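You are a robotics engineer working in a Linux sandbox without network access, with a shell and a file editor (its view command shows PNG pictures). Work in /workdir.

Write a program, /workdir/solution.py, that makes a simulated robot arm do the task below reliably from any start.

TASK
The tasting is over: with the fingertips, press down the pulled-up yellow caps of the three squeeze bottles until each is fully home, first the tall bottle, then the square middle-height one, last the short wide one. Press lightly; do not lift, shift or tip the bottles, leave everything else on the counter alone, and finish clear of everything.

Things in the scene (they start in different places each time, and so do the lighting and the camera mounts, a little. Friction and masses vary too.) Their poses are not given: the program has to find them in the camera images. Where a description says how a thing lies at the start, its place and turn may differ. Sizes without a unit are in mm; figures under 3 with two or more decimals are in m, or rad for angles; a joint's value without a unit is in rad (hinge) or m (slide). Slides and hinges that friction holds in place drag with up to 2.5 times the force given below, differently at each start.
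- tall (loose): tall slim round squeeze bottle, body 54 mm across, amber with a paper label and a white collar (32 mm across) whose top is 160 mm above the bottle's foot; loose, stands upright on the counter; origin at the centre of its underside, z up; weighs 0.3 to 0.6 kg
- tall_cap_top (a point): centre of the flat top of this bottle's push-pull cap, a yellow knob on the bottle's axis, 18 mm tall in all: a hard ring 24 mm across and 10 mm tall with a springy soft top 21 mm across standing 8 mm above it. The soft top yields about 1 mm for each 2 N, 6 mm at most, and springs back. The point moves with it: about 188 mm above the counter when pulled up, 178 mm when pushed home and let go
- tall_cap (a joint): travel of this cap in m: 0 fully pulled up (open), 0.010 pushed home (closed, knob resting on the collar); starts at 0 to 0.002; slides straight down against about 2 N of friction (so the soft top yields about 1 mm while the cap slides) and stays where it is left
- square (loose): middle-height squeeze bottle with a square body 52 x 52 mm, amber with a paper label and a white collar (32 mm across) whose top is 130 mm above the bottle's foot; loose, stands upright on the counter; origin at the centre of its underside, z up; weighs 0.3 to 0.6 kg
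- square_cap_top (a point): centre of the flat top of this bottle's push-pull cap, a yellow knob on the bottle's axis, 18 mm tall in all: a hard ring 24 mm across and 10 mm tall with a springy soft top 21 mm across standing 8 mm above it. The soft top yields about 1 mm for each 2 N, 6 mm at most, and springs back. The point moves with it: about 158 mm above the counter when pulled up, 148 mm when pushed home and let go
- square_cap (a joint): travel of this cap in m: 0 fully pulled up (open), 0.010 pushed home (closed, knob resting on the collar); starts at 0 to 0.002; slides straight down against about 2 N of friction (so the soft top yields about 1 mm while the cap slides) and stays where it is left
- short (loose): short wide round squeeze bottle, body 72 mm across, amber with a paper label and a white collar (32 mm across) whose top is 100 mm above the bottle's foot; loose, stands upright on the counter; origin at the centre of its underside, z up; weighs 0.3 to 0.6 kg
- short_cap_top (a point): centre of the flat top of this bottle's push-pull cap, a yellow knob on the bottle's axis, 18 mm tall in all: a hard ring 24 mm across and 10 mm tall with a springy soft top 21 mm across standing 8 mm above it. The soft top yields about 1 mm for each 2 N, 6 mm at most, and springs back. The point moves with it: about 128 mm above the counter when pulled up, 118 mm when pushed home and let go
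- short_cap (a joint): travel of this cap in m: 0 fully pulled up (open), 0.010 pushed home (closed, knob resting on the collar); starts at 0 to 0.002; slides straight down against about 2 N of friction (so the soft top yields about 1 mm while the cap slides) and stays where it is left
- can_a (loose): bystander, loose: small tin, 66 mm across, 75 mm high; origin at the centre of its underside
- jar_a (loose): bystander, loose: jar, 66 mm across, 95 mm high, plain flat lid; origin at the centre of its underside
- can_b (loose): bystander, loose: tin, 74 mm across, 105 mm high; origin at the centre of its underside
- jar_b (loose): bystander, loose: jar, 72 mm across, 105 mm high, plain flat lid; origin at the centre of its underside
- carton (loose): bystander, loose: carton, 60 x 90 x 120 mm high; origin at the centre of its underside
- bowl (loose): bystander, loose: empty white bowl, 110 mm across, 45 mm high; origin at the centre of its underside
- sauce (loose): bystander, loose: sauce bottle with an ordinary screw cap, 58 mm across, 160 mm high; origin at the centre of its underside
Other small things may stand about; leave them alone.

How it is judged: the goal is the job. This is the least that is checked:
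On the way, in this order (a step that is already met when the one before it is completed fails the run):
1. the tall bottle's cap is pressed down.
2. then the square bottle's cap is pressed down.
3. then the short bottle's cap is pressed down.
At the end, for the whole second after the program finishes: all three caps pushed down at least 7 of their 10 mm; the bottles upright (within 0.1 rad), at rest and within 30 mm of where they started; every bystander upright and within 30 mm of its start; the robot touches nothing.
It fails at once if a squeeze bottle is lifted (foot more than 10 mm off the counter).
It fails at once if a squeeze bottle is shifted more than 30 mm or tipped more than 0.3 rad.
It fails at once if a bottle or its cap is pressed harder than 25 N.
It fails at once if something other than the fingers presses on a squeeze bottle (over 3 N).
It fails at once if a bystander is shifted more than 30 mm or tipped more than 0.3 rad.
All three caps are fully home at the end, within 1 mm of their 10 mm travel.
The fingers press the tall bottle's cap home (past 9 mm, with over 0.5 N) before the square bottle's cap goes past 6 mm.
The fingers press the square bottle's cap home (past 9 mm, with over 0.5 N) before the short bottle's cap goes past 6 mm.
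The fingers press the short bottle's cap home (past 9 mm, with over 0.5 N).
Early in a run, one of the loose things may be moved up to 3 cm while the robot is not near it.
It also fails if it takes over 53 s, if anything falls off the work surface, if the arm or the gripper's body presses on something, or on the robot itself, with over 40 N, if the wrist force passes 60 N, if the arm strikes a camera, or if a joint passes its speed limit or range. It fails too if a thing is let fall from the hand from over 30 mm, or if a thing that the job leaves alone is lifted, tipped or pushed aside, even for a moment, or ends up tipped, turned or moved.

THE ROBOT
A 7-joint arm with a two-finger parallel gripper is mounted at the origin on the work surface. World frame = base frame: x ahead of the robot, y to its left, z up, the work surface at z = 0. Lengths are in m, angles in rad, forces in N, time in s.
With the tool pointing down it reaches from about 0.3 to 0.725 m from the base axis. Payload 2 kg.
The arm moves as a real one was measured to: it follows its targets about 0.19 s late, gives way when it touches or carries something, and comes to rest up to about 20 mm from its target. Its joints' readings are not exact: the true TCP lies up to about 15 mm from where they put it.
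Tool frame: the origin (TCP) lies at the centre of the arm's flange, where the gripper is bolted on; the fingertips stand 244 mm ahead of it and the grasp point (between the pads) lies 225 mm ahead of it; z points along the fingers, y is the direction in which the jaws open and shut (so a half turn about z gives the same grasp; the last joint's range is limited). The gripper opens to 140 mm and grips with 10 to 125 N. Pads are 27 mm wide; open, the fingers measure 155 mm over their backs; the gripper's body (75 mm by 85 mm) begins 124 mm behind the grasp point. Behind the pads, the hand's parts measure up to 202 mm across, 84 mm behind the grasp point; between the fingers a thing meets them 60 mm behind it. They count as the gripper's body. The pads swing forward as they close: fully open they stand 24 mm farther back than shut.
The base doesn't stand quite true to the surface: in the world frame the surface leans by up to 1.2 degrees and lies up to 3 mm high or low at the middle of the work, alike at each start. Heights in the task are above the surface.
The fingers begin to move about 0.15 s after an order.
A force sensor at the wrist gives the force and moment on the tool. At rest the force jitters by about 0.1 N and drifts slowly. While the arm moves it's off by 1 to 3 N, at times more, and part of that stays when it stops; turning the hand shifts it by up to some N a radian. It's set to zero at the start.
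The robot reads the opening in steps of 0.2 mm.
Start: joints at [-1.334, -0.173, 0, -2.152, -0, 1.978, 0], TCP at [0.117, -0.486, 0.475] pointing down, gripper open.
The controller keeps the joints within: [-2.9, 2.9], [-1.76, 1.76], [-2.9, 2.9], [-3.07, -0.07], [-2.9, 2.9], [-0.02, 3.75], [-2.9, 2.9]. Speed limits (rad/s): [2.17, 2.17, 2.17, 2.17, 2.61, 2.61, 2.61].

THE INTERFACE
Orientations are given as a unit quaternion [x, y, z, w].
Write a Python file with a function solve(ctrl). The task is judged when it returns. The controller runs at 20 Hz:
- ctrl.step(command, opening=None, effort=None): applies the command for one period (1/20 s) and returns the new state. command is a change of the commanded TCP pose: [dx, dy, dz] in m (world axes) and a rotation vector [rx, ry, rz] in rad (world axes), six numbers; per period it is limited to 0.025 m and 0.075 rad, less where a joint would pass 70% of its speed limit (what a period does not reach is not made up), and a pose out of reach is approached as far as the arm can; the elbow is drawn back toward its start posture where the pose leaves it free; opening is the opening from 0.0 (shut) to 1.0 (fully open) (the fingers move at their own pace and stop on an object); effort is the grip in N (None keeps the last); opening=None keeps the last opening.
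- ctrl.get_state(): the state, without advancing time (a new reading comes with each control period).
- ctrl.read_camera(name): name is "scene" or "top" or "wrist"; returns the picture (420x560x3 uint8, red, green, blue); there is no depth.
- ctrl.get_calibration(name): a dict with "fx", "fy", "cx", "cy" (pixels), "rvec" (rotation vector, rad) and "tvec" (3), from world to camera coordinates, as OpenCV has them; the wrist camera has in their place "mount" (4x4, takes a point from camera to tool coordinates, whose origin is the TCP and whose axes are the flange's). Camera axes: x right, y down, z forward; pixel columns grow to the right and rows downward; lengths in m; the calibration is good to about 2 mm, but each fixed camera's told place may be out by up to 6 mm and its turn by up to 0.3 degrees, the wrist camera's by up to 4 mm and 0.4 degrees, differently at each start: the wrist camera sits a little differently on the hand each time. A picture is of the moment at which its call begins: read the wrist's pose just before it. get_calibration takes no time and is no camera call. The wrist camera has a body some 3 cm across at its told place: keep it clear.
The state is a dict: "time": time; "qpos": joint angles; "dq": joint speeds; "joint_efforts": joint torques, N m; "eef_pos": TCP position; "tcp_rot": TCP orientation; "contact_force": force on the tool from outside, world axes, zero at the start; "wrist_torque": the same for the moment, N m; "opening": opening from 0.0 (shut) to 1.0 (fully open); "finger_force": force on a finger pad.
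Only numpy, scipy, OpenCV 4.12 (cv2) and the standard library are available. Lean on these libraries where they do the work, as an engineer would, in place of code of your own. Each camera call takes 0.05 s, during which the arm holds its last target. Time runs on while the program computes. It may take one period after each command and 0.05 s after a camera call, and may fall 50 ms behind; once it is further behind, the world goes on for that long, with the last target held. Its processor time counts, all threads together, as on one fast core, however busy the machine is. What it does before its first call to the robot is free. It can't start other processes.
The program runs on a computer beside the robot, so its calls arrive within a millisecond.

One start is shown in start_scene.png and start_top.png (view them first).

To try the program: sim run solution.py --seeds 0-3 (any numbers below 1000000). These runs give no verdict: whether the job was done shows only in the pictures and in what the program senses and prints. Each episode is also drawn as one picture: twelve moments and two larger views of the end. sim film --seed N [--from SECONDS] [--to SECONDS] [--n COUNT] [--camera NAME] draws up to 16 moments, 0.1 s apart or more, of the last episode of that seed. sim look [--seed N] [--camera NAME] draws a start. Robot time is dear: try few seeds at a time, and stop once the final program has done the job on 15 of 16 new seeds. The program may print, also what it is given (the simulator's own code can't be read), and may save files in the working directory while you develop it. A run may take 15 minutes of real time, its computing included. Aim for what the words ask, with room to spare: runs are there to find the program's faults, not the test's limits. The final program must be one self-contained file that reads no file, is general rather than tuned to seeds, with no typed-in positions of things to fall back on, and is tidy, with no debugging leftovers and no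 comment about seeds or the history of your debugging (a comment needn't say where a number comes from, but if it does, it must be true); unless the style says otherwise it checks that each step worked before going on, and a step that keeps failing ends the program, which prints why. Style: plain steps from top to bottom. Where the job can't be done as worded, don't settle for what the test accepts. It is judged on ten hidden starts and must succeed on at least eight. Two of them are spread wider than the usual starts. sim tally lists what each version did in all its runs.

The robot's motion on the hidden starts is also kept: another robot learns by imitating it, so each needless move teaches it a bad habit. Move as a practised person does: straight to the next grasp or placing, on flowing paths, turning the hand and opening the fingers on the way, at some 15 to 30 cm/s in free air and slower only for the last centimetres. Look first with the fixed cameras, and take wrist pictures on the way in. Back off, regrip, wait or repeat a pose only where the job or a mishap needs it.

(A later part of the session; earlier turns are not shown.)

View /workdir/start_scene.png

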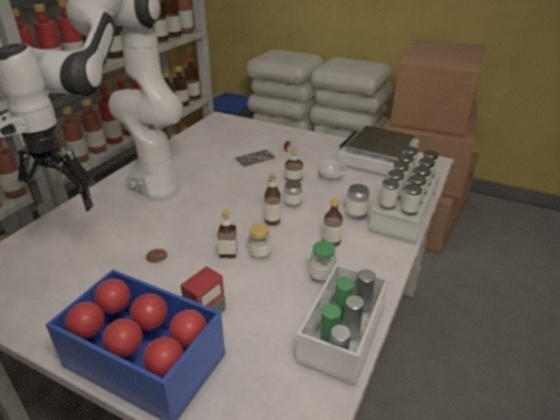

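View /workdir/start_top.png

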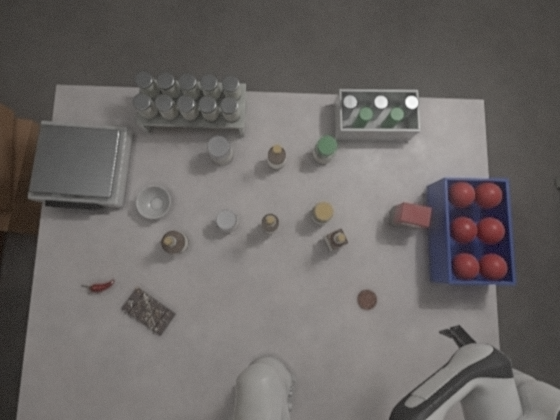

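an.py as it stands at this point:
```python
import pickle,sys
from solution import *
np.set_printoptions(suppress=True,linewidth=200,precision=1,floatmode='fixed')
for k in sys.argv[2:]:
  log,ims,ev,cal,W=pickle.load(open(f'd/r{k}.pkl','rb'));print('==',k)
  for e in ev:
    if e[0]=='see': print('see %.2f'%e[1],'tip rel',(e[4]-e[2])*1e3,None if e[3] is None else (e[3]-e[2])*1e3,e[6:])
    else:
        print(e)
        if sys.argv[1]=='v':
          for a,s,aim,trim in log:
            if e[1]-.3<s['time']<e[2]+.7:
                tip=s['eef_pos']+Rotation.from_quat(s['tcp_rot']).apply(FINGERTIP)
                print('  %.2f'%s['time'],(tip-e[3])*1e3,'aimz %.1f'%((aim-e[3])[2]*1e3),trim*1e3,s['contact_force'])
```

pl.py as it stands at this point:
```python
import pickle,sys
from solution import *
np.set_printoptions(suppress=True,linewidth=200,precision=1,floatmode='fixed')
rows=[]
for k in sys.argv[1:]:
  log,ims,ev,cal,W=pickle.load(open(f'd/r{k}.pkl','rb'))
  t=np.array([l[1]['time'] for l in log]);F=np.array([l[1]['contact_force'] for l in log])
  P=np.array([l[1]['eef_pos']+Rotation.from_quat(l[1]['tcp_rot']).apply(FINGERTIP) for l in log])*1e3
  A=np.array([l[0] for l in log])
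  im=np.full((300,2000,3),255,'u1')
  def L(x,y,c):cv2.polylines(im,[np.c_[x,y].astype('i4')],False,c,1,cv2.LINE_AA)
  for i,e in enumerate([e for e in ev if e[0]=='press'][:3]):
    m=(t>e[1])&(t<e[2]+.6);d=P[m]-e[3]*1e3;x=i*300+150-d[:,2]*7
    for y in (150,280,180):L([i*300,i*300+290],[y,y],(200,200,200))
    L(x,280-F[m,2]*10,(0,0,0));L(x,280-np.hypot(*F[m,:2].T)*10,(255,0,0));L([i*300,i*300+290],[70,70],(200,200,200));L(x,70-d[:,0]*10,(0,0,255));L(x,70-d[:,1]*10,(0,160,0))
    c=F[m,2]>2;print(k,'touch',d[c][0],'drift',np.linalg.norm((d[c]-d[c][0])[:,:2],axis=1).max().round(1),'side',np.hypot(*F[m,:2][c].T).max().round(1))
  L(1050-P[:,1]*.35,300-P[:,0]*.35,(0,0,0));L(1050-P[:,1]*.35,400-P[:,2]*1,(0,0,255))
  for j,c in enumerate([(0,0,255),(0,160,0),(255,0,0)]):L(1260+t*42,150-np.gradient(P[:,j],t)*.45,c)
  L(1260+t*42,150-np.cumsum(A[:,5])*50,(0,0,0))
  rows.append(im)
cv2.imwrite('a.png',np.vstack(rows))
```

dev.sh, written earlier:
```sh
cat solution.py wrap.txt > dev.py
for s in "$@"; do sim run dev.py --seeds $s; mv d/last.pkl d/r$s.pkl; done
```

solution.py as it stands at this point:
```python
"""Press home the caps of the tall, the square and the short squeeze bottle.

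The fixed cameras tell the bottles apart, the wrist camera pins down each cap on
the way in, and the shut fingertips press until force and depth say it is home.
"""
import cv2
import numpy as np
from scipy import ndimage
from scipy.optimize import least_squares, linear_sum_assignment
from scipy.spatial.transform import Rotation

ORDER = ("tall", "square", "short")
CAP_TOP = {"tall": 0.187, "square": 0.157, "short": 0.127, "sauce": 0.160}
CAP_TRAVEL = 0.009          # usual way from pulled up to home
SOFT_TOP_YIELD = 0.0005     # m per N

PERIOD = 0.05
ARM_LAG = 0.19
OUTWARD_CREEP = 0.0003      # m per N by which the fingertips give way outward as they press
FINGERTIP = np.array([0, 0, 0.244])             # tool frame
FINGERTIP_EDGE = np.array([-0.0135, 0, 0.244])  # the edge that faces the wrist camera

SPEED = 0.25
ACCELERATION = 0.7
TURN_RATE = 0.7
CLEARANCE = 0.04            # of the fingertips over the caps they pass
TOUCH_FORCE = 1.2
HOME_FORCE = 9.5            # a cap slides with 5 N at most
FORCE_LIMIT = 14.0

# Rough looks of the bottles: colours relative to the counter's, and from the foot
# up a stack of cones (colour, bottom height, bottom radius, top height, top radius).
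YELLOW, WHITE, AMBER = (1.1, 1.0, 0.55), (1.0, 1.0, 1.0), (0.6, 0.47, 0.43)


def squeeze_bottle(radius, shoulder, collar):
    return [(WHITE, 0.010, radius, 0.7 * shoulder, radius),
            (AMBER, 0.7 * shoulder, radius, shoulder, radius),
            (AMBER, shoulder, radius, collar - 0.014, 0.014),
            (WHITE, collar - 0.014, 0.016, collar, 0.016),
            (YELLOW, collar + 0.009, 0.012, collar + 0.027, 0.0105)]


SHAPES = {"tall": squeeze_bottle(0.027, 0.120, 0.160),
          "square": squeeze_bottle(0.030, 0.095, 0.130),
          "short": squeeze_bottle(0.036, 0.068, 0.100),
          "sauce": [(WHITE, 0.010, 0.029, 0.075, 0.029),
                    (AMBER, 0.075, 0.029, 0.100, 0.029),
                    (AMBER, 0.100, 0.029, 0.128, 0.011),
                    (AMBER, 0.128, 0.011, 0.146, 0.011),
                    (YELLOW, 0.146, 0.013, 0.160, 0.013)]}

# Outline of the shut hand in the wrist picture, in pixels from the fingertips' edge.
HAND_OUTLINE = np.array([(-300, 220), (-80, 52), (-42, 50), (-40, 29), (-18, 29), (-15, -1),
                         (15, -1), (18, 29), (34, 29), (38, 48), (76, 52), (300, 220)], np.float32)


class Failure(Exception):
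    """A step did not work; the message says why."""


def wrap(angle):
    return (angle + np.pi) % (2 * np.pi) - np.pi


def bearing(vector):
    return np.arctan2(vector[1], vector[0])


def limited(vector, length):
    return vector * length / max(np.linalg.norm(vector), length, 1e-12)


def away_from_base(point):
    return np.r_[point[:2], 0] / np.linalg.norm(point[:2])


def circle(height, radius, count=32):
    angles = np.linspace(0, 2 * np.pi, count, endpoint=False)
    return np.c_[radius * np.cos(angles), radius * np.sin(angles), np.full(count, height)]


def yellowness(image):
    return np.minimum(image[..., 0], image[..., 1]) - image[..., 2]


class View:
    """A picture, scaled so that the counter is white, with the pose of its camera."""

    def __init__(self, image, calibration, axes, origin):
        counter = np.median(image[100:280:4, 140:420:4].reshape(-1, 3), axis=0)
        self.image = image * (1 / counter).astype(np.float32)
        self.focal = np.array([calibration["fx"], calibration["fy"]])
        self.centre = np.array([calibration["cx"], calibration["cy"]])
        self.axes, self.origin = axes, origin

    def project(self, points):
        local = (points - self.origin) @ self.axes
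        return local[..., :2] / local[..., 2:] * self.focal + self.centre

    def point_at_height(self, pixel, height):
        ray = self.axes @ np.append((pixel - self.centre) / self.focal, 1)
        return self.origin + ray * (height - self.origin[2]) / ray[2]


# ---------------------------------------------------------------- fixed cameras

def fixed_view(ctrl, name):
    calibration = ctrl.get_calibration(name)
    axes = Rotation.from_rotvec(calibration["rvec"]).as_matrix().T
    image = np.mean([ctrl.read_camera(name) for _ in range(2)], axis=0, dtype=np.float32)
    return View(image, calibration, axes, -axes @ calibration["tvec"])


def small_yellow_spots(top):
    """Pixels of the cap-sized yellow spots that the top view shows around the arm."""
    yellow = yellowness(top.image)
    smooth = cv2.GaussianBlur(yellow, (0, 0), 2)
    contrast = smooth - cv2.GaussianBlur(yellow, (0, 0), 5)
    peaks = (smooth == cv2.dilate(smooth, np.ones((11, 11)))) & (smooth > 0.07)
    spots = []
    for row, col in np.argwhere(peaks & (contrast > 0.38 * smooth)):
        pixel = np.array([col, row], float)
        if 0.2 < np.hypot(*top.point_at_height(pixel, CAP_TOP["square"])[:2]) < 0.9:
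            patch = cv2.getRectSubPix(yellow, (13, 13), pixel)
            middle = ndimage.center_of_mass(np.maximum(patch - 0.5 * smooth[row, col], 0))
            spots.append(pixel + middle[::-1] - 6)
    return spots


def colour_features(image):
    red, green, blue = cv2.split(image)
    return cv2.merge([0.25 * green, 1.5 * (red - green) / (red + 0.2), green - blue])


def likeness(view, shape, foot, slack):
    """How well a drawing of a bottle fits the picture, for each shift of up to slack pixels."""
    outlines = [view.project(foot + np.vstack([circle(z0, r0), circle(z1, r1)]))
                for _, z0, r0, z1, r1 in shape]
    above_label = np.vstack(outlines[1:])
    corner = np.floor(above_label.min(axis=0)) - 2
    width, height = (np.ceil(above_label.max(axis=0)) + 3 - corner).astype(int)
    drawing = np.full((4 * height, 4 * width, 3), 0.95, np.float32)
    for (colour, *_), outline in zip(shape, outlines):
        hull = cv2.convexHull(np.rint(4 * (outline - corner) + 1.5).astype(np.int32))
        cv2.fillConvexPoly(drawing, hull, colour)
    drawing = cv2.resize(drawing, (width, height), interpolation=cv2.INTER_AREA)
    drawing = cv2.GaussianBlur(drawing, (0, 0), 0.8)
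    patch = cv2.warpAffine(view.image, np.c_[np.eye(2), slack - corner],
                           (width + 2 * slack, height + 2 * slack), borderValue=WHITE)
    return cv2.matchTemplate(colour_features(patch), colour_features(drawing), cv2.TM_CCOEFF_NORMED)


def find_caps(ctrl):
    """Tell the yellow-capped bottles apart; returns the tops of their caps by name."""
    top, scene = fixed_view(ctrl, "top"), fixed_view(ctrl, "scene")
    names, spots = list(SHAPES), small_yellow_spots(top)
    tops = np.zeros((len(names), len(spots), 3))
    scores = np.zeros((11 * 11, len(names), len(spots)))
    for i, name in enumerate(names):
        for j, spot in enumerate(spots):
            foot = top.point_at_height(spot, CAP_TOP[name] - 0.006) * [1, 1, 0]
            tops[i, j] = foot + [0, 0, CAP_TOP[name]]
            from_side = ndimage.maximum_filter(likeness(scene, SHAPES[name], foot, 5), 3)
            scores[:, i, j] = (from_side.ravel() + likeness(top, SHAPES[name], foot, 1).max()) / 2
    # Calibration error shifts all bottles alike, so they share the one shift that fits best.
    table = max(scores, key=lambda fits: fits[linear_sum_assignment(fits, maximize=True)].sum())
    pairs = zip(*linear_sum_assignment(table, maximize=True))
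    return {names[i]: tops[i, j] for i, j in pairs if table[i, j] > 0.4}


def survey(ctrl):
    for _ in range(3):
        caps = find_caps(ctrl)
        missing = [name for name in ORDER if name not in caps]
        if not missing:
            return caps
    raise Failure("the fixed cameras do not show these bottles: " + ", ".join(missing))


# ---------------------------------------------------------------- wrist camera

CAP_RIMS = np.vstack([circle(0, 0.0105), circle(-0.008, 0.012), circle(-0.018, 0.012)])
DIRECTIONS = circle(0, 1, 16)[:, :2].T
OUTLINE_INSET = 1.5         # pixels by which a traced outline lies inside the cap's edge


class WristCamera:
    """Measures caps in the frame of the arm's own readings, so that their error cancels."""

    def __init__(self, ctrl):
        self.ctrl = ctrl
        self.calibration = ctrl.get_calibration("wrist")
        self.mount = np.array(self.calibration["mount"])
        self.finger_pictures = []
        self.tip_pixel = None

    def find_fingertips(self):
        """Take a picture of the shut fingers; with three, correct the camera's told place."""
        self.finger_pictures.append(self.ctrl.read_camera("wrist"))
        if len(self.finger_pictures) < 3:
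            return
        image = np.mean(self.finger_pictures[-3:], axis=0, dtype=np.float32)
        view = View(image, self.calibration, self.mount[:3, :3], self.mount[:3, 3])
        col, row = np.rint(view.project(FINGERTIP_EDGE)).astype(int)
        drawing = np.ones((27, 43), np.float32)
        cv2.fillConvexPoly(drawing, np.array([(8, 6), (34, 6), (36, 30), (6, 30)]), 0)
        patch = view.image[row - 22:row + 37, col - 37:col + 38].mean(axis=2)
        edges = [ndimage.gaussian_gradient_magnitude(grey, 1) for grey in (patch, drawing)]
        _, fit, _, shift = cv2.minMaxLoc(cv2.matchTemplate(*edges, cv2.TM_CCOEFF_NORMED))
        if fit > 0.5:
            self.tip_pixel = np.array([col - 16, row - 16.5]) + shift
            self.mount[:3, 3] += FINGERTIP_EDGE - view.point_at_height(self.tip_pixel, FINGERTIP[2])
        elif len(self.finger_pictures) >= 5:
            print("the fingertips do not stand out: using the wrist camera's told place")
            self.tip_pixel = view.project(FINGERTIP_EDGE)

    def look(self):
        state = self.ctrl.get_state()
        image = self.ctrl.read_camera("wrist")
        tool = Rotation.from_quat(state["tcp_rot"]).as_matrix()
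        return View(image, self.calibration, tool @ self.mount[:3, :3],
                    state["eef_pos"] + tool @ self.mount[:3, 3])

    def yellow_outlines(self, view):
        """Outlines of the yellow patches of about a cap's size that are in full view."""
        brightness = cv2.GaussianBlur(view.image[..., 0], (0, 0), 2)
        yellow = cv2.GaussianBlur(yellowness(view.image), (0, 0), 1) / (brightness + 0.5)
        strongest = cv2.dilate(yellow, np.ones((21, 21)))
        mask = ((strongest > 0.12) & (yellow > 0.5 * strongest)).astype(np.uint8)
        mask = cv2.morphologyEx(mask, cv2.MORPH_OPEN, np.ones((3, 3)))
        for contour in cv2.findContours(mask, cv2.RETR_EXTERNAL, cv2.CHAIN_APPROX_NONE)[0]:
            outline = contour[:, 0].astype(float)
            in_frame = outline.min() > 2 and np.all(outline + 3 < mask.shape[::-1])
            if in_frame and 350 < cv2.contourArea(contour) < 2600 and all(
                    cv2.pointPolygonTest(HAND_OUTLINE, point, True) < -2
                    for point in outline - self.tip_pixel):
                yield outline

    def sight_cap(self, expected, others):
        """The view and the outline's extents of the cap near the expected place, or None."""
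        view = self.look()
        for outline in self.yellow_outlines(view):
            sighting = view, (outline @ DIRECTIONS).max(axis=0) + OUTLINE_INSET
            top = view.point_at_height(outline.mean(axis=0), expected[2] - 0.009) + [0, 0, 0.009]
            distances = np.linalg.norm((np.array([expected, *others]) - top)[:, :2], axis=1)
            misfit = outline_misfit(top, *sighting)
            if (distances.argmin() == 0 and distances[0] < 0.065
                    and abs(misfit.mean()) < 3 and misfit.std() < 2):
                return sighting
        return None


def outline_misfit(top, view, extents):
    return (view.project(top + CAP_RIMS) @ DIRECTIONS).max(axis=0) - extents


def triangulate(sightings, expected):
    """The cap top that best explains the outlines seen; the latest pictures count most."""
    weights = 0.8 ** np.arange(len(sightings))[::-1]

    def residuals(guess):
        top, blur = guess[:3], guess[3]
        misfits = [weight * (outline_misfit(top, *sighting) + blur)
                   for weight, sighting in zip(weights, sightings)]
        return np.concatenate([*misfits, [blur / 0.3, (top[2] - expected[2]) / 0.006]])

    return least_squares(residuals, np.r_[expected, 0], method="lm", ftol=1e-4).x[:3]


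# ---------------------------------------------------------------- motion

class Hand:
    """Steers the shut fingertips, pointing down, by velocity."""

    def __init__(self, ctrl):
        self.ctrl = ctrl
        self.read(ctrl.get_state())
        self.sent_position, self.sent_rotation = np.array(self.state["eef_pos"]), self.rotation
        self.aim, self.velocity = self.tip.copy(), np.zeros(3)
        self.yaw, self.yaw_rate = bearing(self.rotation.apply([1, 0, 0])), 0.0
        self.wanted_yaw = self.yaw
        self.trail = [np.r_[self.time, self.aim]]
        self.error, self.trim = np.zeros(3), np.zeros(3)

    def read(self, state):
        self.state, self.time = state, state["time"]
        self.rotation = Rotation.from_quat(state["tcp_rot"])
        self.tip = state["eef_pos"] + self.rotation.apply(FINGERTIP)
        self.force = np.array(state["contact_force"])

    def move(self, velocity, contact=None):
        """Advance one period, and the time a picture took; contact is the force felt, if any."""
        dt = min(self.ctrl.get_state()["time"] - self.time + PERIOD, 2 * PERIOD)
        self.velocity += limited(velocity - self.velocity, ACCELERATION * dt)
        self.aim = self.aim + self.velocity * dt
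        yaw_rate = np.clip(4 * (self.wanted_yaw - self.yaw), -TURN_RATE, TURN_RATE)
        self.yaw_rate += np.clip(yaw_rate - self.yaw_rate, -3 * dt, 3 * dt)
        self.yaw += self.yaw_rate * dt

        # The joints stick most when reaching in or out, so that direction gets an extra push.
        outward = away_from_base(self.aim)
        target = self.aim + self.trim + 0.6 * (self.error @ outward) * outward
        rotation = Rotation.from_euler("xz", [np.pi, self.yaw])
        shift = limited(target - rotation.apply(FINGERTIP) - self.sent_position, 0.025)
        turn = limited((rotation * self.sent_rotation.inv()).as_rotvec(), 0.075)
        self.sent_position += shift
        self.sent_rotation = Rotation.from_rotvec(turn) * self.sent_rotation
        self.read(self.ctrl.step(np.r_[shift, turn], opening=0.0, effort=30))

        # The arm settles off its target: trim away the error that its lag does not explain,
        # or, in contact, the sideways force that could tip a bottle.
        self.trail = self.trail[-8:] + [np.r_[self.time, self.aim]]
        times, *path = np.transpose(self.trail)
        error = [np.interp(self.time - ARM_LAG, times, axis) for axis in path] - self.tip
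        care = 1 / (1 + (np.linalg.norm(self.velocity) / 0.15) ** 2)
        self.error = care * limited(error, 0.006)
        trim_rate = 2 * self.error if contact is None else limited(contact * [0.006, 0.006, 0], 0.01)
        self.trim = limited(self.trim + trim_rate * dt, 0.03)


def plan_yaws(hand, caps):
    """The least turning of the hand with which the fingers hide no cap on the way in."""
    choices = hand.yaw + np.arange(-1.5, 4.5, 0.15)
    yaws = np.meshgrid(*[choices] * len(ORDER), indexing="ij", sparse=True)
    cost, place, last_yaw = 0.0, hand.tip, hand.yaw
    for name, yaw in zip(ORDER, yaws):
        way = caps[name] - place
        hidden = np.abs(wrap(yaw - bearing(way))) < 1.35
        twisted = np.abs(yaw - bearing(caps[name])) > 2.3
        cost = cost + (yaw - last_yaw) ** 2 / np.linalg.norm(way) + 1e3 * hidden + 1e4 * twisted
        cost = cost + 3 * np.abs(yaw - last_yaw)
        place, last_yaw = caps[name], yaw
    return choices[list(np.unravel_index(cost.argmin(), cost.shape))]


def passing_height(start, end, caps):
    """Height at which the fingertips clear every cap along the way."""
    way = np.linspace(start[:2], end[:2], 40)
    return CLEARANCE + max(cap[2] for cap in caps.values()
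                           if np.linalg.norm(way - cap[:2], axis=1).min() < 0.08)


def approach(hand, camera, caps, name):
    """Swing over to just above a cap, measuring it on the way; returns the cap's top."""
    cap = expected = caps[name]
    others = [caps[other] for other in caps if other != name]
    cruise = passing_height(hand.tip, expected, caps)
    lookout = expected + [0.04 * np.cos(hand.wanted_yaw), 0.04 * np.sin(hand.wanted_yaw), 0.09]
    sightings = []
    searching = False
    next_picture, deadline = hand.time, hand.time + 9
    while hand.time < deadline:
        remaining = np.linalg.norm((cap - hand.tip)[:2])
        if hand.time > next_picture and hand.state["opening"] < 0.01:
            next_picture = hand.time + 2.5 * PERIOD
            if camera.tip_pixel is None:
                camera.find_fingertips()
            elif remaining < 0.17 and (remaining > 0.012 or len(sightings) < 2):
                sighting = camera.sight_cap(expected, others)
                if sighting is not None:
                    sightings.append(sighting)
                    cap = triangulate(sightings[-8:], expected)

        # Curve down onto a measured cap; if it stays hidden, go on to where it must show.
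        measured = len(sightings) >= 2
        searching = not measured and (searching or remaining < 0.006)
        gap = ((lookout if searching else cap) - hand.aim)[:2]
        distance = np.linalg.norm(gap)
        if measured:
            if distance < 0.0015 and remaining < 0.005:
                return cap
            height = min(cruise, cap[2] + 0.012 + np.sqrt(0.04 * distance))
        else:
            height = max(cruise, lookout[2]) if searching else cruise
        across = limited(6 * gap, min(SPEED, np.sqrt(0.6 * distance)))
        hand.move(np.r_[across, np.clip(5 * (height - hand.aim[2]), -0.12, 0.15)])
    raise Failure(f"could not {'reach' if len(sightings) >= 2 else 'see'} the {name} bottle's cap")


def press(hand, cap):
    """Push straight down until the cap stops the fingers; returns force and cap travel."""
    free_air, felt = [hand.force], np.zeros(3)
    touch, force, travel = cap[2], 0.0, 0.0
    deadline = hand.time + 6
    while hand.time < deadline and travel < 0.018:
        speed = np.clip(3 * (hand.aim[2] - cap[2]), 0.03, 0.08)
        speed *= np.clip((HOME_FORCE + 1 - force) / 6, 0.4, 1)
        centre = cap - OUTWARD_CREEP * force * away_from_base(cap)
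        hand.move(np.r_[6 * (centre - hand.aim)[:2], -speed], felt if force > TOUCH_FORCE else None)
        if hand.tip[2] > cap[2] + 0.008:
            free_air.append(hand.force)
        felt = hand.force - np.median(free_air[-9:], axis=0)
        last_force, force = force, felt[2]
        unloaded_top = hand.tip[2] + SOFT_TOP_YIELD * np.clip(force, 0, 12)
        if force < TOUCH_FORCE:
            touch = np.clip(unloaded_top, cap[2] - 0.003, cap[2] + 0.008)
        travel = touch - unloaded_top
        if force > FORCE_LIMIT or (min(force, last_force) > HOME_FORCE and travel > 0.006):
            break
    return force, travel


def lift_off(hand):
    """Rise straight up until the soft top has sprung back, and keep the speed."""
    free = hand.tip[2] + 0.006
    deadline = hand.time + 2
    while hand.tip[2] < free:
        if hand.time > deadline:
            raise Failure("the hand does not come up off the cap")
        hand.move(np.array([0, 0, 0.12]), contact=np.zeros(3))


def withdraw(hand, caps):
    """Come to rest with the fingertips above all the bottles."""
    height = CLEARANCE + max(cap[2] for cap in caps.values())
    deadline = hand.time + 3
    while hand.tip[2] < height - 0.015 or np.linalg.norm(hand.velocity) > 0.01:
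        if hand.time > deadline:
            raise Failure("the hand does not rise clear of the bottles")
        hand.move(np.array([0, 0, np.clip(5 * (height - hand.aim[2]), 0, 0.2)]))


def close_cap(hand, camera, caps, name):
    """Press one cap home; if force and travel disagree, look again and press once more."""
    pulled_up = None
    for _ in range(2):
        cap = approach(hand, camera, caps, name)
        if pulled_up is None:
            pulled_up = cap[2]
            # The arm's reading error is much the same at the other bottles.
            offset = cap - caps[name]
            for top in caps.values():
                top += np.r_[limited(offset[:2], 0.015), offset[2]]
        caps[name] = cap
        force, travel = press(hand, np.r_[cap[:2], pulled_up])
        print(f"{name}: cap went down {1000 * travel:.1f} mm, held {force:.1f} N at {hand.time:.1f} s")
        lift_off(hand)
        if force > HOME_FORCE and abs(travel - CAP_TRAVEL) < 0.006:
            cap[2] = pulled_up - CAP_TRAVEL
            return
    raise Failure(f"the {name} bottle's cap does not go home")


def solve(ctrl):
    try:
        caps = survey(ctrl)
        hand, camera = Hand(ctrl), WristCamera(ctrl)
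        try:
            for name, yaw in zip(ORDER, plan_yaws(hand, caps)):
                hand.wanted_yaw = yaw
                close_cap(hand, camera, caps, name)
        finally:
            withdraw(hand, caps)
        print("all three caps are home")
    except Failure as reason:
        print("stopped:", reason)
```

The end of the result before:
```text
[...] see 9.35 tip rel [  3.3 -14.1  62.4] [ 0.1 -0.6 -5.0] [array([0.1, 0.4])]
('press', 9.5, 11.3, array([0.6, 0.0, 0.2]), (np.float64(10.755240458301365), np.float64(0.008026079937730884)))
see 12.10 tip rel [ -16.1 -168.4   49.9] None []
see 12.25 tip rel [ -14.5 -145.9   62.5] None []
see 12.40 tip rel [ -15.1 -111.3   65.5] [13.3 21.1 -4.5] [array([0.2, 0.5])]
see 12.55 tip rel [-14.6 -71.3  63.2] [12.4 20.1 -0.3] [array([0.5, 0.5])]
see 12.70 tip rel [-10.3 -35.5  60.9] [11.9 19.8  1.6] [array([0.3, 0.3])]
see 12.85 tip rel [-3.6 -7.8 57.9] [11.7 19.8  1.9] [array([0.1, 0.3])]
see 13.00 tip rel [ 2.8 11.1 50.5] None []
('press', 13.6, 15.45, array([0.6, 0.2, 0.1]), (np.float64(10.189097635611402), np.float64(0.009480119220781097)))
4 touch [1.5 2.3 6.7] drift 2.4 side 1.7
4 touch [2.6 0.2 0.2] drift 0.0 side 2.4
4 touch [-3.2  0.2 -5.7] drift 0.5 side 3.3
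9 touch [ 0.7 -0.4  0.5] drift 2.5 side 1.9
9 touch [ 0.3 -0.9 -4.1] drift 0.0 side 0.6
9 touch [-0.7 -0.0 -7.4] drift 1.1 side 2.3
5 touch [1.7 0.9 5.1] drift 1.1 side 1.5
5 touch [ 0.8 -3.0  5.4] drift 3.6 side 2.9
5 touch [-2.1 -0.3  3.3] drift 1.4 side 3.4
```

```bash
cd /workdir; sed -i 's/(searching or remaining < 0.006)/(searching or remaining < 0.010)/' solution.py; sim run solution.py --seeds 100-107
```

```text
seed 100: ran (16.7 s)
  peaks (forces smoothed over 0.04 s; joint_speed as a share of its limit): {'wrist_N': 11.22, 'joint_speed': 0.34}
  printed:
    tall: cap went down 10.6 mm, held 9.9 N at 4.8 s
    square: cap went down 11.1 mm, held 10.3 N at 10.2 s
    short: cap went down 8.9 mm, held 10.3 N at 14.2 s
    all three caps are home
seed 101: ran (15.45 s)
  peaks (forces smoothed over 0.04 s; joint_speed as a share of its limit): {'wrist_N': 11.24, 'joint_speed': 0.32}
  printed:
    tall: cap went down 9.0 mm, held 10.1 N at 4.3 s
    square: cap went down 10.4 mm, held 10.7 N at 9.0 s
    short: cap went down 9.3 mm, held 10.2 N at 12.9 s
    all three caps are home
seed 102: ran (17.15 s)
  peaks (forces smoothed over 0.04 s; joint_speed as a share of its limit): {'wrist_N': 11.54, 'joint_speed': 0.35}
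  printed:
    tall: cap went down 8.6 mm, held 9.8 N at 5.4 s
    square: cap went down 10.5 mm, held 10.4 N at 9.3 s
    short: cap went down 9.6 mm, held 10.6 N at 14.7 s
    all three caps are home
seed 103: ran (14.75 s)
  peaks (forces smoothed over 0.04 s; joint_speed as a share of its limit): {'wrist_N': 11.03, 'joint_speed': 0.35}
  printed:
    tall: cap went down 10.0 mm, held 9.8 N at 4.2 s
    square: cap went down 9.6 mm, held 10.4 N at 8.4 s
    short: cap went down 9.2 mm, held 10.4 N at 12.2 s
    all three caps are home
seed 104: ran (17.85 s)
  peaks (forces smoothed over 0.04 s; joint_speed as a share of its limit): {'wrist_N': 11.5, 'joint_speed': 0.42}
  printed:
    tall: cap went down 8.1 mm, held 9.8 N at 6.3 s
    square: cap went down 10.6 mm, held 10.6 N at 11.5 s
    short: cap went down 10.3 mm, held 10.2 N at 15.3 s
    all three caps are home
seed 105: ran (16.35 s)
  peaks (forces smoothed over 0.04 s; joint_speed as a share of its limit): {'wrist_N': 11.21, 'joint_speed': 0.34}
  printed:
    tall: cap went down 9.2 mm, held 10.3 N at 4.8 s
    square: cap went down 9.4 mm, held 10.4 N at 8.9 s
    short: cap went down 8.9 mm, held 10.4 N at 13.8 s
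    all three caps are home
seed 106: ran (15.75 s)
  peaks (forces smoothed over 0.04 s; joint_speed as a share of its limit): {'wrist_N': 11.01, 'joint_speed': 0.34}
  printed:
    tall: cap went down 9.6 mm, held 10.1 N at 4.2 s
    square: cap went down 9.6 mm, held 9.9 N at 8.9 s
    short: cap went down 9.7 mm, held 10.2 N at 13.2 s
    all three caps are home
seed 107: ran (15.05 s)
  peaks (forces smoothed over 0.04 s; joint_speed as a share of its limit): {'wrist_N': 10.85, 'joint_speed': 0.26}
  printed:
    tall: cap went down 7.8 mm, held 10.2 N at 4.4 s
    square: cap went down 8.8 mm, held 10.6 N at 8.2 s
    short: cap went down 9.5 mm, held 10.4 N at 12.6 s
    all three caps are home
seed 100 drawn, picture: /workdir/pics/film_33_100.png
seed 101 drawn, picture: /workdir/pics/film_33_101.png
seed 102 drawn, picture: /workdir/pics/film_33_102.png
seed 103 drawn, picture: /workdir/pics/film_33_103.png
seed 104 drawn, picture: /workdir/pics/film_33_104.png
seed 105 drawn, picture: /workdir/pics/film_33_105.png
seed 106 drawn, picture: /workdir/pics/film_33_106.png
seed 107 drawn, picture: /workdir/pics/film_33_107.png
8 run
```

```bash
cd /workdir; sim run solution.py --seeds 108-115 | grep -v drawn; sim film --seed 107 --n 2 --camera top
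```

View /workdir/pics/film_33_107.png

```text
seed 108: ran (14.45 s)
  peaks (forces smoothed over 0.04 s; joint_speed as a share of its limit): {'wrist_N': 10.91, 'joint_speed': 0.3}
  printed:
    tall: cap went down 11.0 mm, held 10.2 N at 4.5 s
    square: cap went down 9.0 mm, held 10.1 N at 7.8 s
    short: cap went down 9.5 mm, held 10.5 N at 11.9 s
    all three caps are home
seed 109: ran (16.15 s)
  peaks (forces smoothed over 0.04 s; joint_speed as a share of its limit): {'wrist_N': 10.99, 'joint_speed': 0.42}
  printed:
    tall: cap went down 8.3 mm, held 10.3 N at 4.7 s
    square: cap went down 10.1 mm, held 10.4 N at 9.3 s
    short: cap went down 9.2 mm, held 10.3 N at 13.7 s
    all three caps are home
seed 110: ran (14.9 s)
  peaks (forces smoothed over 0.04 s; joint_speed as a share of its limit): {'wrist_N': 11.58, 'joint_speed': 0.22}
  printed:
    tall: cap went down 8.4 mm, held 10.4 N at 3.9 s
    square: cap went down 9.7 mm, held 10.3 N at 9.2 s
    short: cap went down 9.1 mm, held 10.4 N at 12.4 s
    all three caps are home
seed 111: ran (15.8 s)
  peaks (forces smoothed over 0.04 s; joint_speed as a share of its limit): {'wrist_N': 11.27, 'joint_speed': 0.43}
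  printed:
    tall: cap went down 10.2 mm, held 10.4 N at 4.4 s
    square: cap went down 10.2 mm, held 10.0 N at 8.8 s
    short: cap went down 10.2 mm, held 10.2 N at 13.2 s
    all three caps are home
seed 112: ran (16.75 s)
  peaks (forces smoothed over 0.04 s; joint_speed as a share of its limit): {'wrist_N': 10.97, 'joint_speed': 0.43}
  printed:
    tall: cap went down 8.5 mm, held 10.2 N at 6.0 s
    square: cap went down 9.9 mm, held 10.0 N at 10.7 s
    short: cap went down 9.2 mm, held 10.2 N at 14.2 s
    all three caps are home
seed 113: ran (17.65 s)
  peaks (forces smoothed over 0.04 s; joint_speed as a share of its limit): {'wrist_N': 11.34, 'joint_speed': 0.34}
  printed:
    tall: cap went down 8.8 mm, held 10.2 N at 5.0 s
    square: cap went down 10.0 mm, held 10.4 N at 9.4 s
    short: cap went down 8.7 mm, held 10.1 N at 15.1 s
    all three caps are home
seed 114: ran (17.05 s)
  peaks (forces smoothed over 0.04 s; joint_speed as a share of its limit): {'wrist_N': 11.09, 'joint_speed': 0.45}
  printed:
    tall: cap went down 8.7 mm, held 10.5 N at 5.1 s
    square: cap went down 8.5 mm, held 10.5 N at 8.9 s
    short: cap went down 10.7 mm, held 9.9 N at 14.6 s
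    all three caps are home
seed 115: ran (16.15 s)
  peaks (forces smoothed over 0.04 s; joint_speed as a share of its limit): {'wrist_N': 11.27, 'joint_speed': 0.4}
  printed:
    tall: cap went down 6.6 mm, held 10.2 N at 4.5 s
    square: cap went down 9.3 mm, held 9.9 N at 8.6 s
    short: cap went down 7.5 mm, held 10.2 N at 13.7 s
    all three caps are home
8 run
picture: /workdir/pics/part_1_107.png
```

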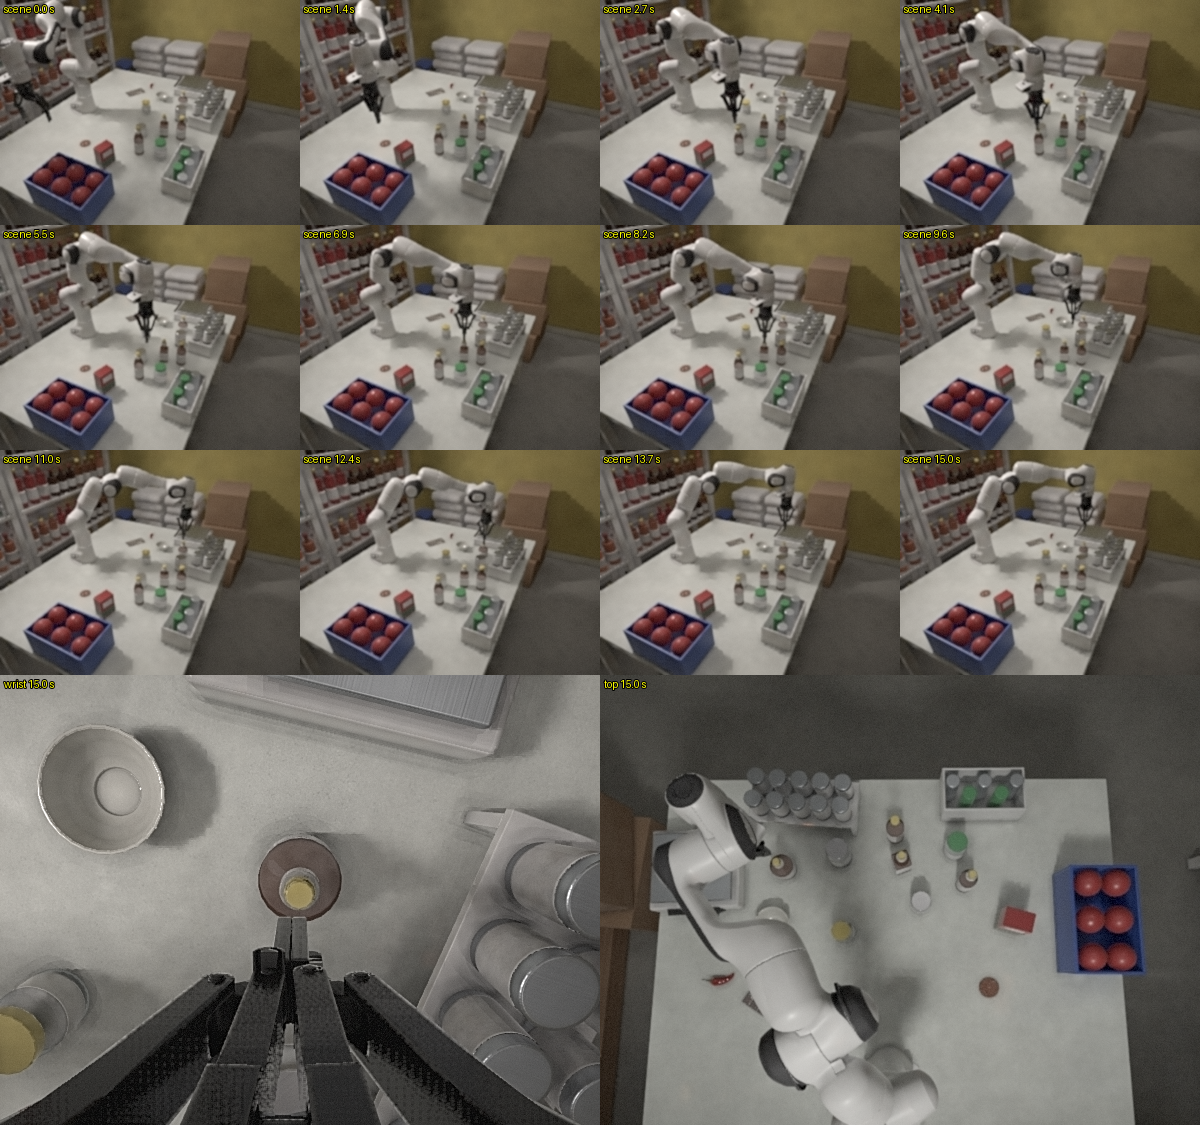

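```bash
cd /workdir; for s in $(seq 100 115); do f=$(sim film --seed $s --n 2 --camera top | grep -o '/work.*png'); cp $f d/se$s.png; done
python3 -c "
import cv2,numpy as np
T=[]
for s in range(100,116):
    a=cv2.imread(f'd/se{s}.png',0);w=a.shape[1]//2;x,y=a[:450,:w],a[:450,w:]
    t=np.dstack([y,y,x])[60:340,70:530].copy();cv2.putText(t,str(s),(5,20),0,.7,(255,255,255),2);T.append(t)
cv2.imwrite('b.png',np.vstack([np.hstack(T[i:i+4]) for i in range(0,16,4)]))"
sh dev.sh 115; python3 an.py v 115 | awk '/press/{n++} n==1' | cut -c1-110 | head -62; python3 pl.py 115
```

View /workdir/b.png

View /workdir/a.png

```text
seed 115: ran (16.05 s)
  peaks (forces smoothed over 0.04 s; joint_speed as a share of its limit): {'wrist_N': 11.24, 'joint_speed': 0.4}
  printed:
    tall: cap went down 6.3 mm, held 10.0 N at 4.5 s
    square: cap went down 9.1 mm, held 9.9 N at 8.4 s
    short: cap went down 7.3 mm, held 10.2 N at 13.6 s
    all three caps are home
    mount fix [ 2.3 -0.6 -0. ] [265.  217.5]
seed 115 drawn, picture: /workdir/pics/film_42_115.png
1 run
('press', 3.15, 4.5, array([ 0.4, -0.1,  0.2]), (np.float64(10.043764003194129), np.float64(0.0063266445313980
  2.90 [-4.2  4.1 29.7] aimz 20.7 [3.6 2.4 1.6] [ 0.4 -0.6 -0.1]
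  2.95 [-2.7  4.7 26.7] aimz 19.3 [3.9 2.0 1.5] [ 0.8 -0.5 -0.5]
  3.00 [-1.5  5.1 24.1] aimz 18.2 [4.1 1.5 1.4] [ 0.5 -0.1 -0.3]
  3.05 [-0.5  5.2 22.0] aimz 17.2 [4.2 0.9 1.3] [ 0.2 -0.7 -0.1]
  3.10 [ 0.1  5.2 20.3] aimz 16.4 [4.2 0.4 1.3] [ 0.7 -0.5 -0.0]
  3.15 [ 0.5  4.9 19.0] aimz 15.7 [ 4.2 -0.1  1.3] [ 0.5 -0.2 -0.3]
  3.20 [ 0.8  4.5 18.1] aimz 13.3 [ 4.1 -0.6  1.4] [ 0.1 -0.2  0.3]
  3.25 [ 0.9  4.0 17.6] aimz 11.3 [ 4.1 -1.1  1.3] [ 0.3 -0.6  0.3]
  3.30 [ 1.1  3.5 17.1] aimz 9.6 [ 4.0 -1.4  1.3] [0.4 0.0 0.7]
  3.35 [ 1.4  2.9 16.6] aimz 8.1 [ 3.9 -1.8  1.2] [ 0.7 -0.0  0.4]
  3.40 [ 1.6  2.4 15.7] aimz 6.6 [ 3.7 -2.1  1.1] [ 0.5 -0.1  0.5]
  3.45 [ 1.7  2.0 14.4] aimz 5.1 [ 3.6 -2.3  0.8] [ 0.6 -0.4  0.2]
  3.50 [ 1.6  1.7 12.9] aimz 3.6 [ 3.4 -2.5  0.5] [ 0.3 -0.2  0.3]
  3.55 [ 1.3  1.4 11.2] aimz 2.1 [ 3.2 -2.6  0.1] [ 0.4 -0.4  0.2]
  3.60 [1.1 1.2 9.4] aimz 0.6 [ 3.1 -2.8 -0.2] [ 0.6 -0.3  0.9]
  3.65 [1.3 1.2 8.1] aimz -0.9 [ 3.0 -2.9 -0.5] [ 0.0 -0.3  3.0]
  3.70 [1.4 1.1 7.3] aimz -2.4 [ 2.9 -3.0 -0.8] [-0.2 -0.3  3.5]
  3.75 [1.5 1.0 6.8] aimz -3.9 [ 2.8 -3.0 -0.8] [-0.5 -0.3  3.8]
  3.80 [1.6 1.0 6.2] aimz -5.4 [ 2.6 -3.0 -0.8] [-0.2 -0.5  3.9]
  3.85 [1.5 1.0 5.4] aimz -6.9 [ 2.3 -3.0 -0.8] [ 0.0 -0.5  4.0]
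  3.90 [1.3 1.1 4.3] aimz -8.4 [ 2.1 -3.0 -0.8] [0.4 0.0 3.9]
  3.95 [1.3 1.2 3.0] aimz -9.9 [ 2.0 -3.1 -0.8] [ 0.2 -0.3  4.0]
  4.00 [1.3 1.3 1.7] aimz -11.4 [ 2.0 -3.0 -0.8] [ 0.4 -0.3  4.0]
  4.05 [1.3 1.3 0.3] aimz -12.9 [ 2.0 -3.0 -0.8] [ 0.3 -0.0  3.8]
  4.10 [ 1.3  1.3 -1.0] aimz -14.4 [ 2.0 -3.0 -0.8] [0.2 0.4 5.1]
  4.15 [ 1.4  1.2 -1.9] aimz -15.8 [ 1.9 -2.9 -0.8] [-0.7  0.1  6.8]
  4.20 [ 1.6  1.1 -2.1] aimz -16.8 [ 1.9 -2.7 -0.8] [-0.6  0.3  7.5]
  4.25 [ 1.8  1.0 -2.1] aimz -17.7 [ 1.6 -2.5 -0.8] [-0.6  0.0  7.9]
  4.30 [ 1.9  0.9 -2.3] aimz -18.4 [ 1.3 -2.3 -0.8] [-0.2 -0.0  8.1]
  4.35 [ 1.8  1.0 -2.6] aimz -19.1 [ 1.0 -2.2 -0.8] [-0.4  0.2  8.5]
  4.40 [ 1.8  1.1 -2.9] aimz -19.7 [ 0.8 -2.1 -0.8] [-0.8  0.2  9.1]
  4.45 [ 1.7  1.1 -3.2] aimz -20.3 [ 0.5 -2.0 -0.8] [-0.9  0.2  9.9]
  4.50 [ 1.7  1.2 -3.3] aimz -20.9 [ 0.2 -1.8 -0.8] [-0.8  0.1 10.4]
  4.55 [ 1.7  1.2 -3.5] aimz -19.8 [-0.2 -1.7 -0.8] [-1.1  0.1 10.7]
  4.60 [ 1.7  1.2 -3.7] aimz -16.9 [-0.2 -1.7 -0.8] [-1.0  0.0 10.7]
  4.65 [ 1.6  1.3 -3.7] aimz -12.2 [-0.2 -1.7 -0.8] [-0.9  0.1 10.4]
  4.70 [ 1.6  1.3 -3.5] aimz -6.2 [-0.2 -1.7 -0.8] [-0.7  0.0 10.4]
  4.75 [ 1.7  1.3 -3.2] aimz -0.2 [-0.2 -1.7 -0.8] [-0.7 -0.0  9.3]
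  4.80 [ 1.9  1.2 -2.4] aimz 5.8 [-0.2 -1.7 -0.8] [-0.7  0.0  7.8]
  4.85 [ 2.4  1.0 -1.1] aimz 11.8 [-0.2 -1.7 -0.8] [-0.6  0.2  6.1]
  4.90 [2.5 0.9 0.4] aimz 17.8 [-0.2 -1.7 -0.8] [-0.1  0.0  3.2]
  4.95 [1.9 1.1 2.0] aimz 23.8 [-0.2 -1.7 -0.8] [ 0.5  0.0 -0.5]
  5.00 [1.3 1.2 3.8] aimz 29.8 [-0.2 -1.7 -0.8] [ 0.3 -0.3 -0.7]
  5.05 [0.7 1.3 6.3] aimz 35.1 [-0.2 -1.7 -0.8] [ 0.3 -0.8 -0.5]
  5.10 [0.3 1.3 9.8] aimz 39.5 [-0.4 -1.7 -0.4] [ 0.3 -1.2 -1.2]
  5.15 [ 0.2  0.9 14.3] aimz 42.9 [-0.5 -1.7 -0.1] [ 0.4 -0.7 -1.1]
see 5.20 tip rel [ -1.3 168.8  49.5] [-3.7 -2.8  3.4] [array([-0.1,  0.5])]
see 5.35 tip rel [  0.1 160.1  64.6] [-3.9 -2.5  3.6] [array([-0.0,  0.2])]
see 5.50 tip rel [ -1.0 140.0  71.7] [-4.3 -1.0  5.5] [array([0.3, 0.4])]
see 5.65 tip rel [ -6.7 112.0  70.0] [-4.4 -0.5  6.2] [array([0.5, 0.3])]
see 5.80 tip rel [-10.4  82.0  65.4] [-4.4 -0.2  6.6] [array([1.1, 0.5])]
see 5.95 tip rel [-10.9  54.0  62.0] [-4.4  0.2  7.1] [array([0.9, 0.5])]
see 6.10 tip rel [-9.5 31.8 57.3] None []
see 6.25 tip rel [-7.8 18.3 48.2] None []
see 6.40 tip rel [-5.9 13.0 37.5] None []
115 touch [1.3 1.2 8.1] drift 1.3 side 1.1
115 touch [ 0.3 -1.2  1.8] drift 1.4 side 1.5
115 touch [-0.9  0.4  8.1] drift 3.4 side 2.1
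```

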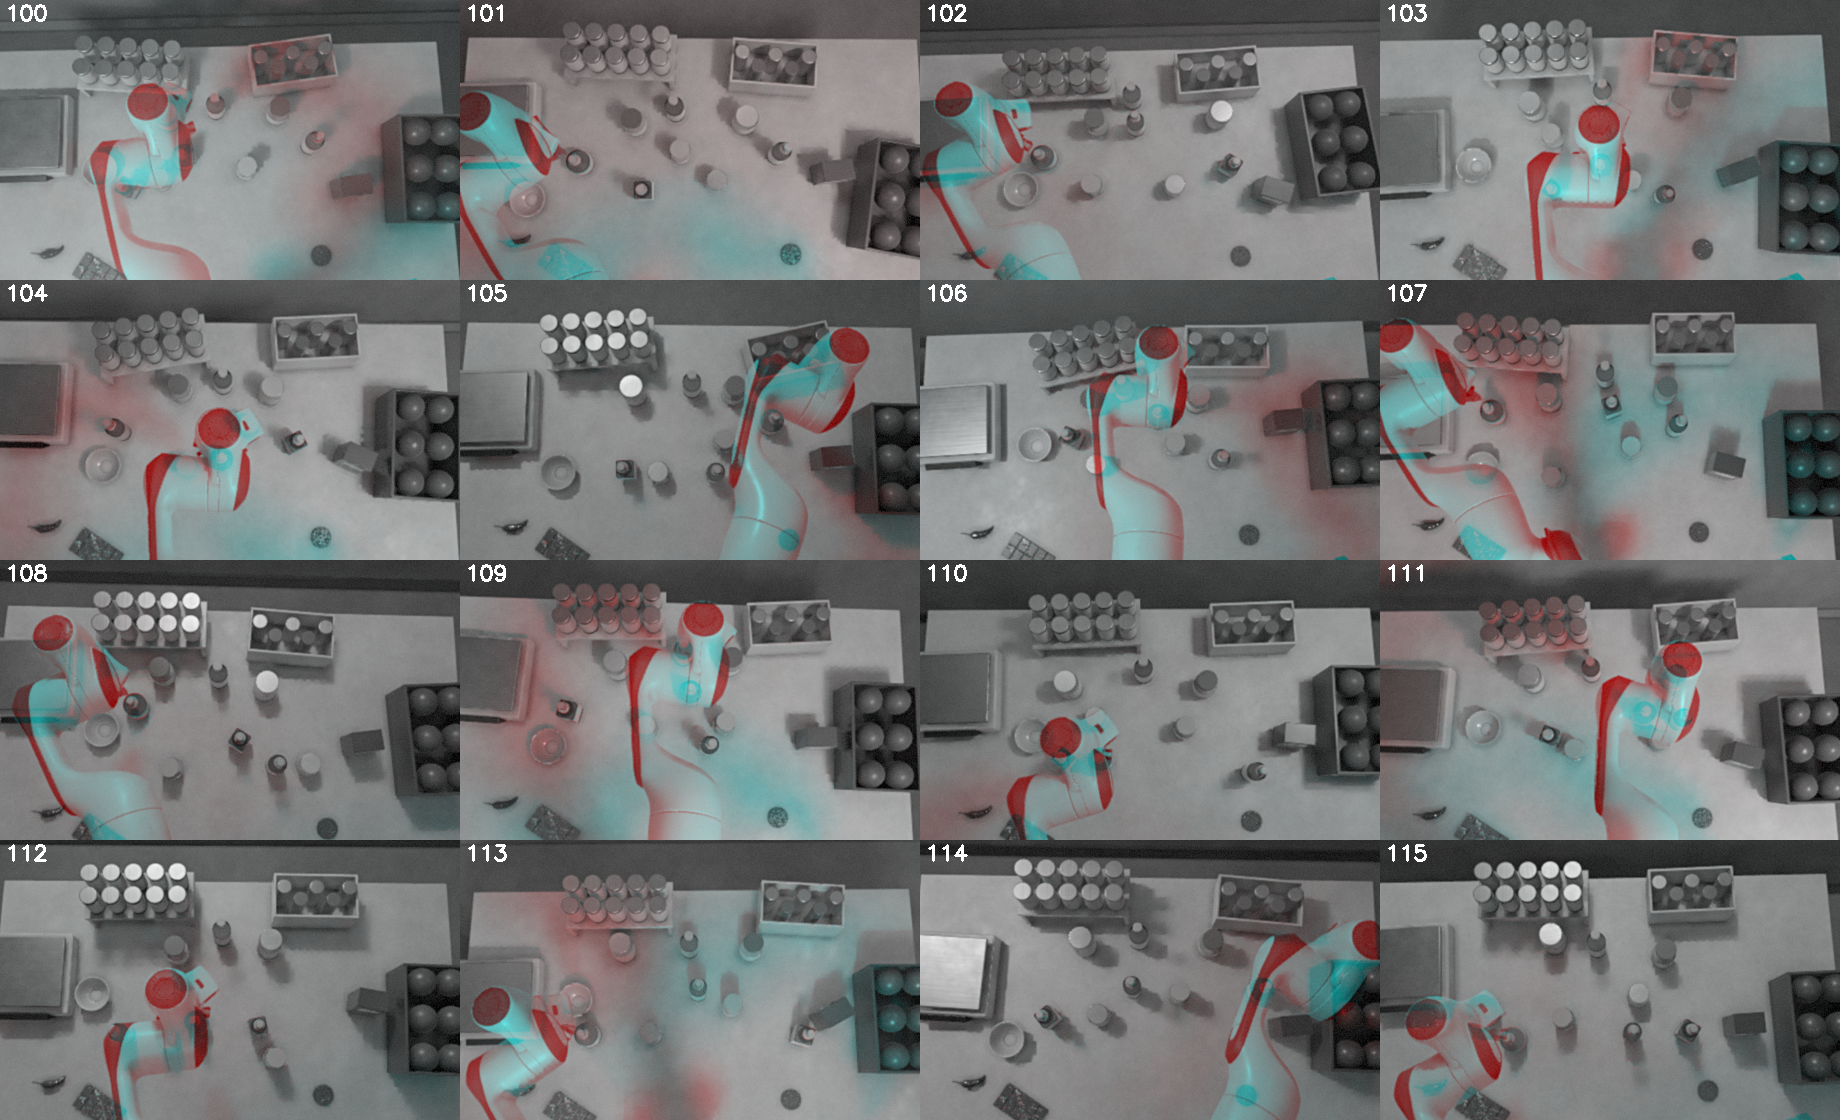

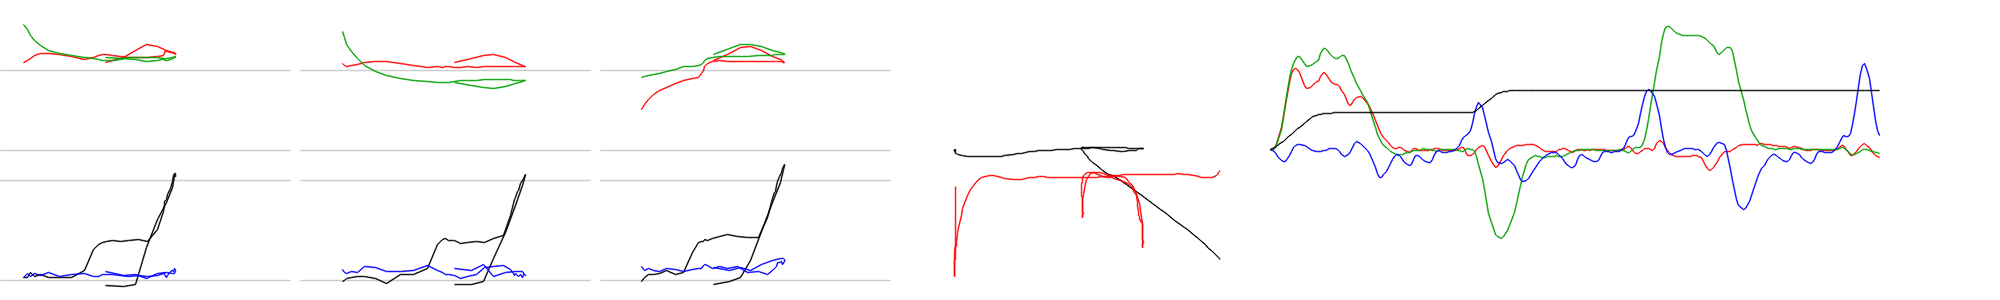

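```bash
cd /workdir; rm -rf d __pycache__ a.png b.png an.py pl.py dev.py dev2.py dev.sh ex.py probe.py t?.py v.py v2.py vis.py wrap.txt inj.txt; sim tally | tail -15; grep -niE 'seed|pickle|open\(|dbg|debug' solution.py; wc -l solution.py; ls
```

```text
version 1, probe.py: 1 runs, on seeds 0; peak wrist force 0 N, highest fall 0 mm, largest shift of a thing to be left alone 0 mm
version 2, probe.py: 11 runs, on seeds 1-11; peak wrist force 0 N, highest fall 0 mm, largest shift of a thing to be left alone 0 mm
version 3, ex.py: 1 runs, on seeds 0; peak wrist force 1 N, highest fall 0 mm, largest shift of a thing to be left alone 0 mm
version 4, dev.py: 1 runs, on seeds 0; peak wrist force 10 N, highest fall 0 mm, largest shift of a thing to be left alone 2 mm
version 5, dev.py: 4 runs, on seeds 1,5,7-8; peak wrist force 11 N, highest fall 0 mm, largest shift of a thing to be left alone 8 mm
version 6, dev.py: 4 runs, on seeds 5-7,11; peak wrist force 12 N, highest fall 0 mm, largest shift of a thing to be left alone 5 mm
version 7, dev2.py: 2 runs, on seeds 4,9; peak wrist force 14 N, highest fall 0 mm, largest shift of a thing to be left alone 2 mm
version 8, dev.py: 1 runs, on seeds 5; peak wrist force 11 N, highest fall 0 mm, largest shift of a thing to be left alone 4 mm
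version 9, solution.py as it stands: 16 runs, on seeds 100-115; peak wrist force 12 N, highest fall 0 mm, largest shift of a thing to be left alone 5 mm
version 10, dev.py: 1 runs, on seeds 115; peak wrist force 11 N, highest fall 0 mm, largest shift of a thing to be left alone 4 mm
457 solution.py
pics
solution.py
start_scene.png
start_top.png
```

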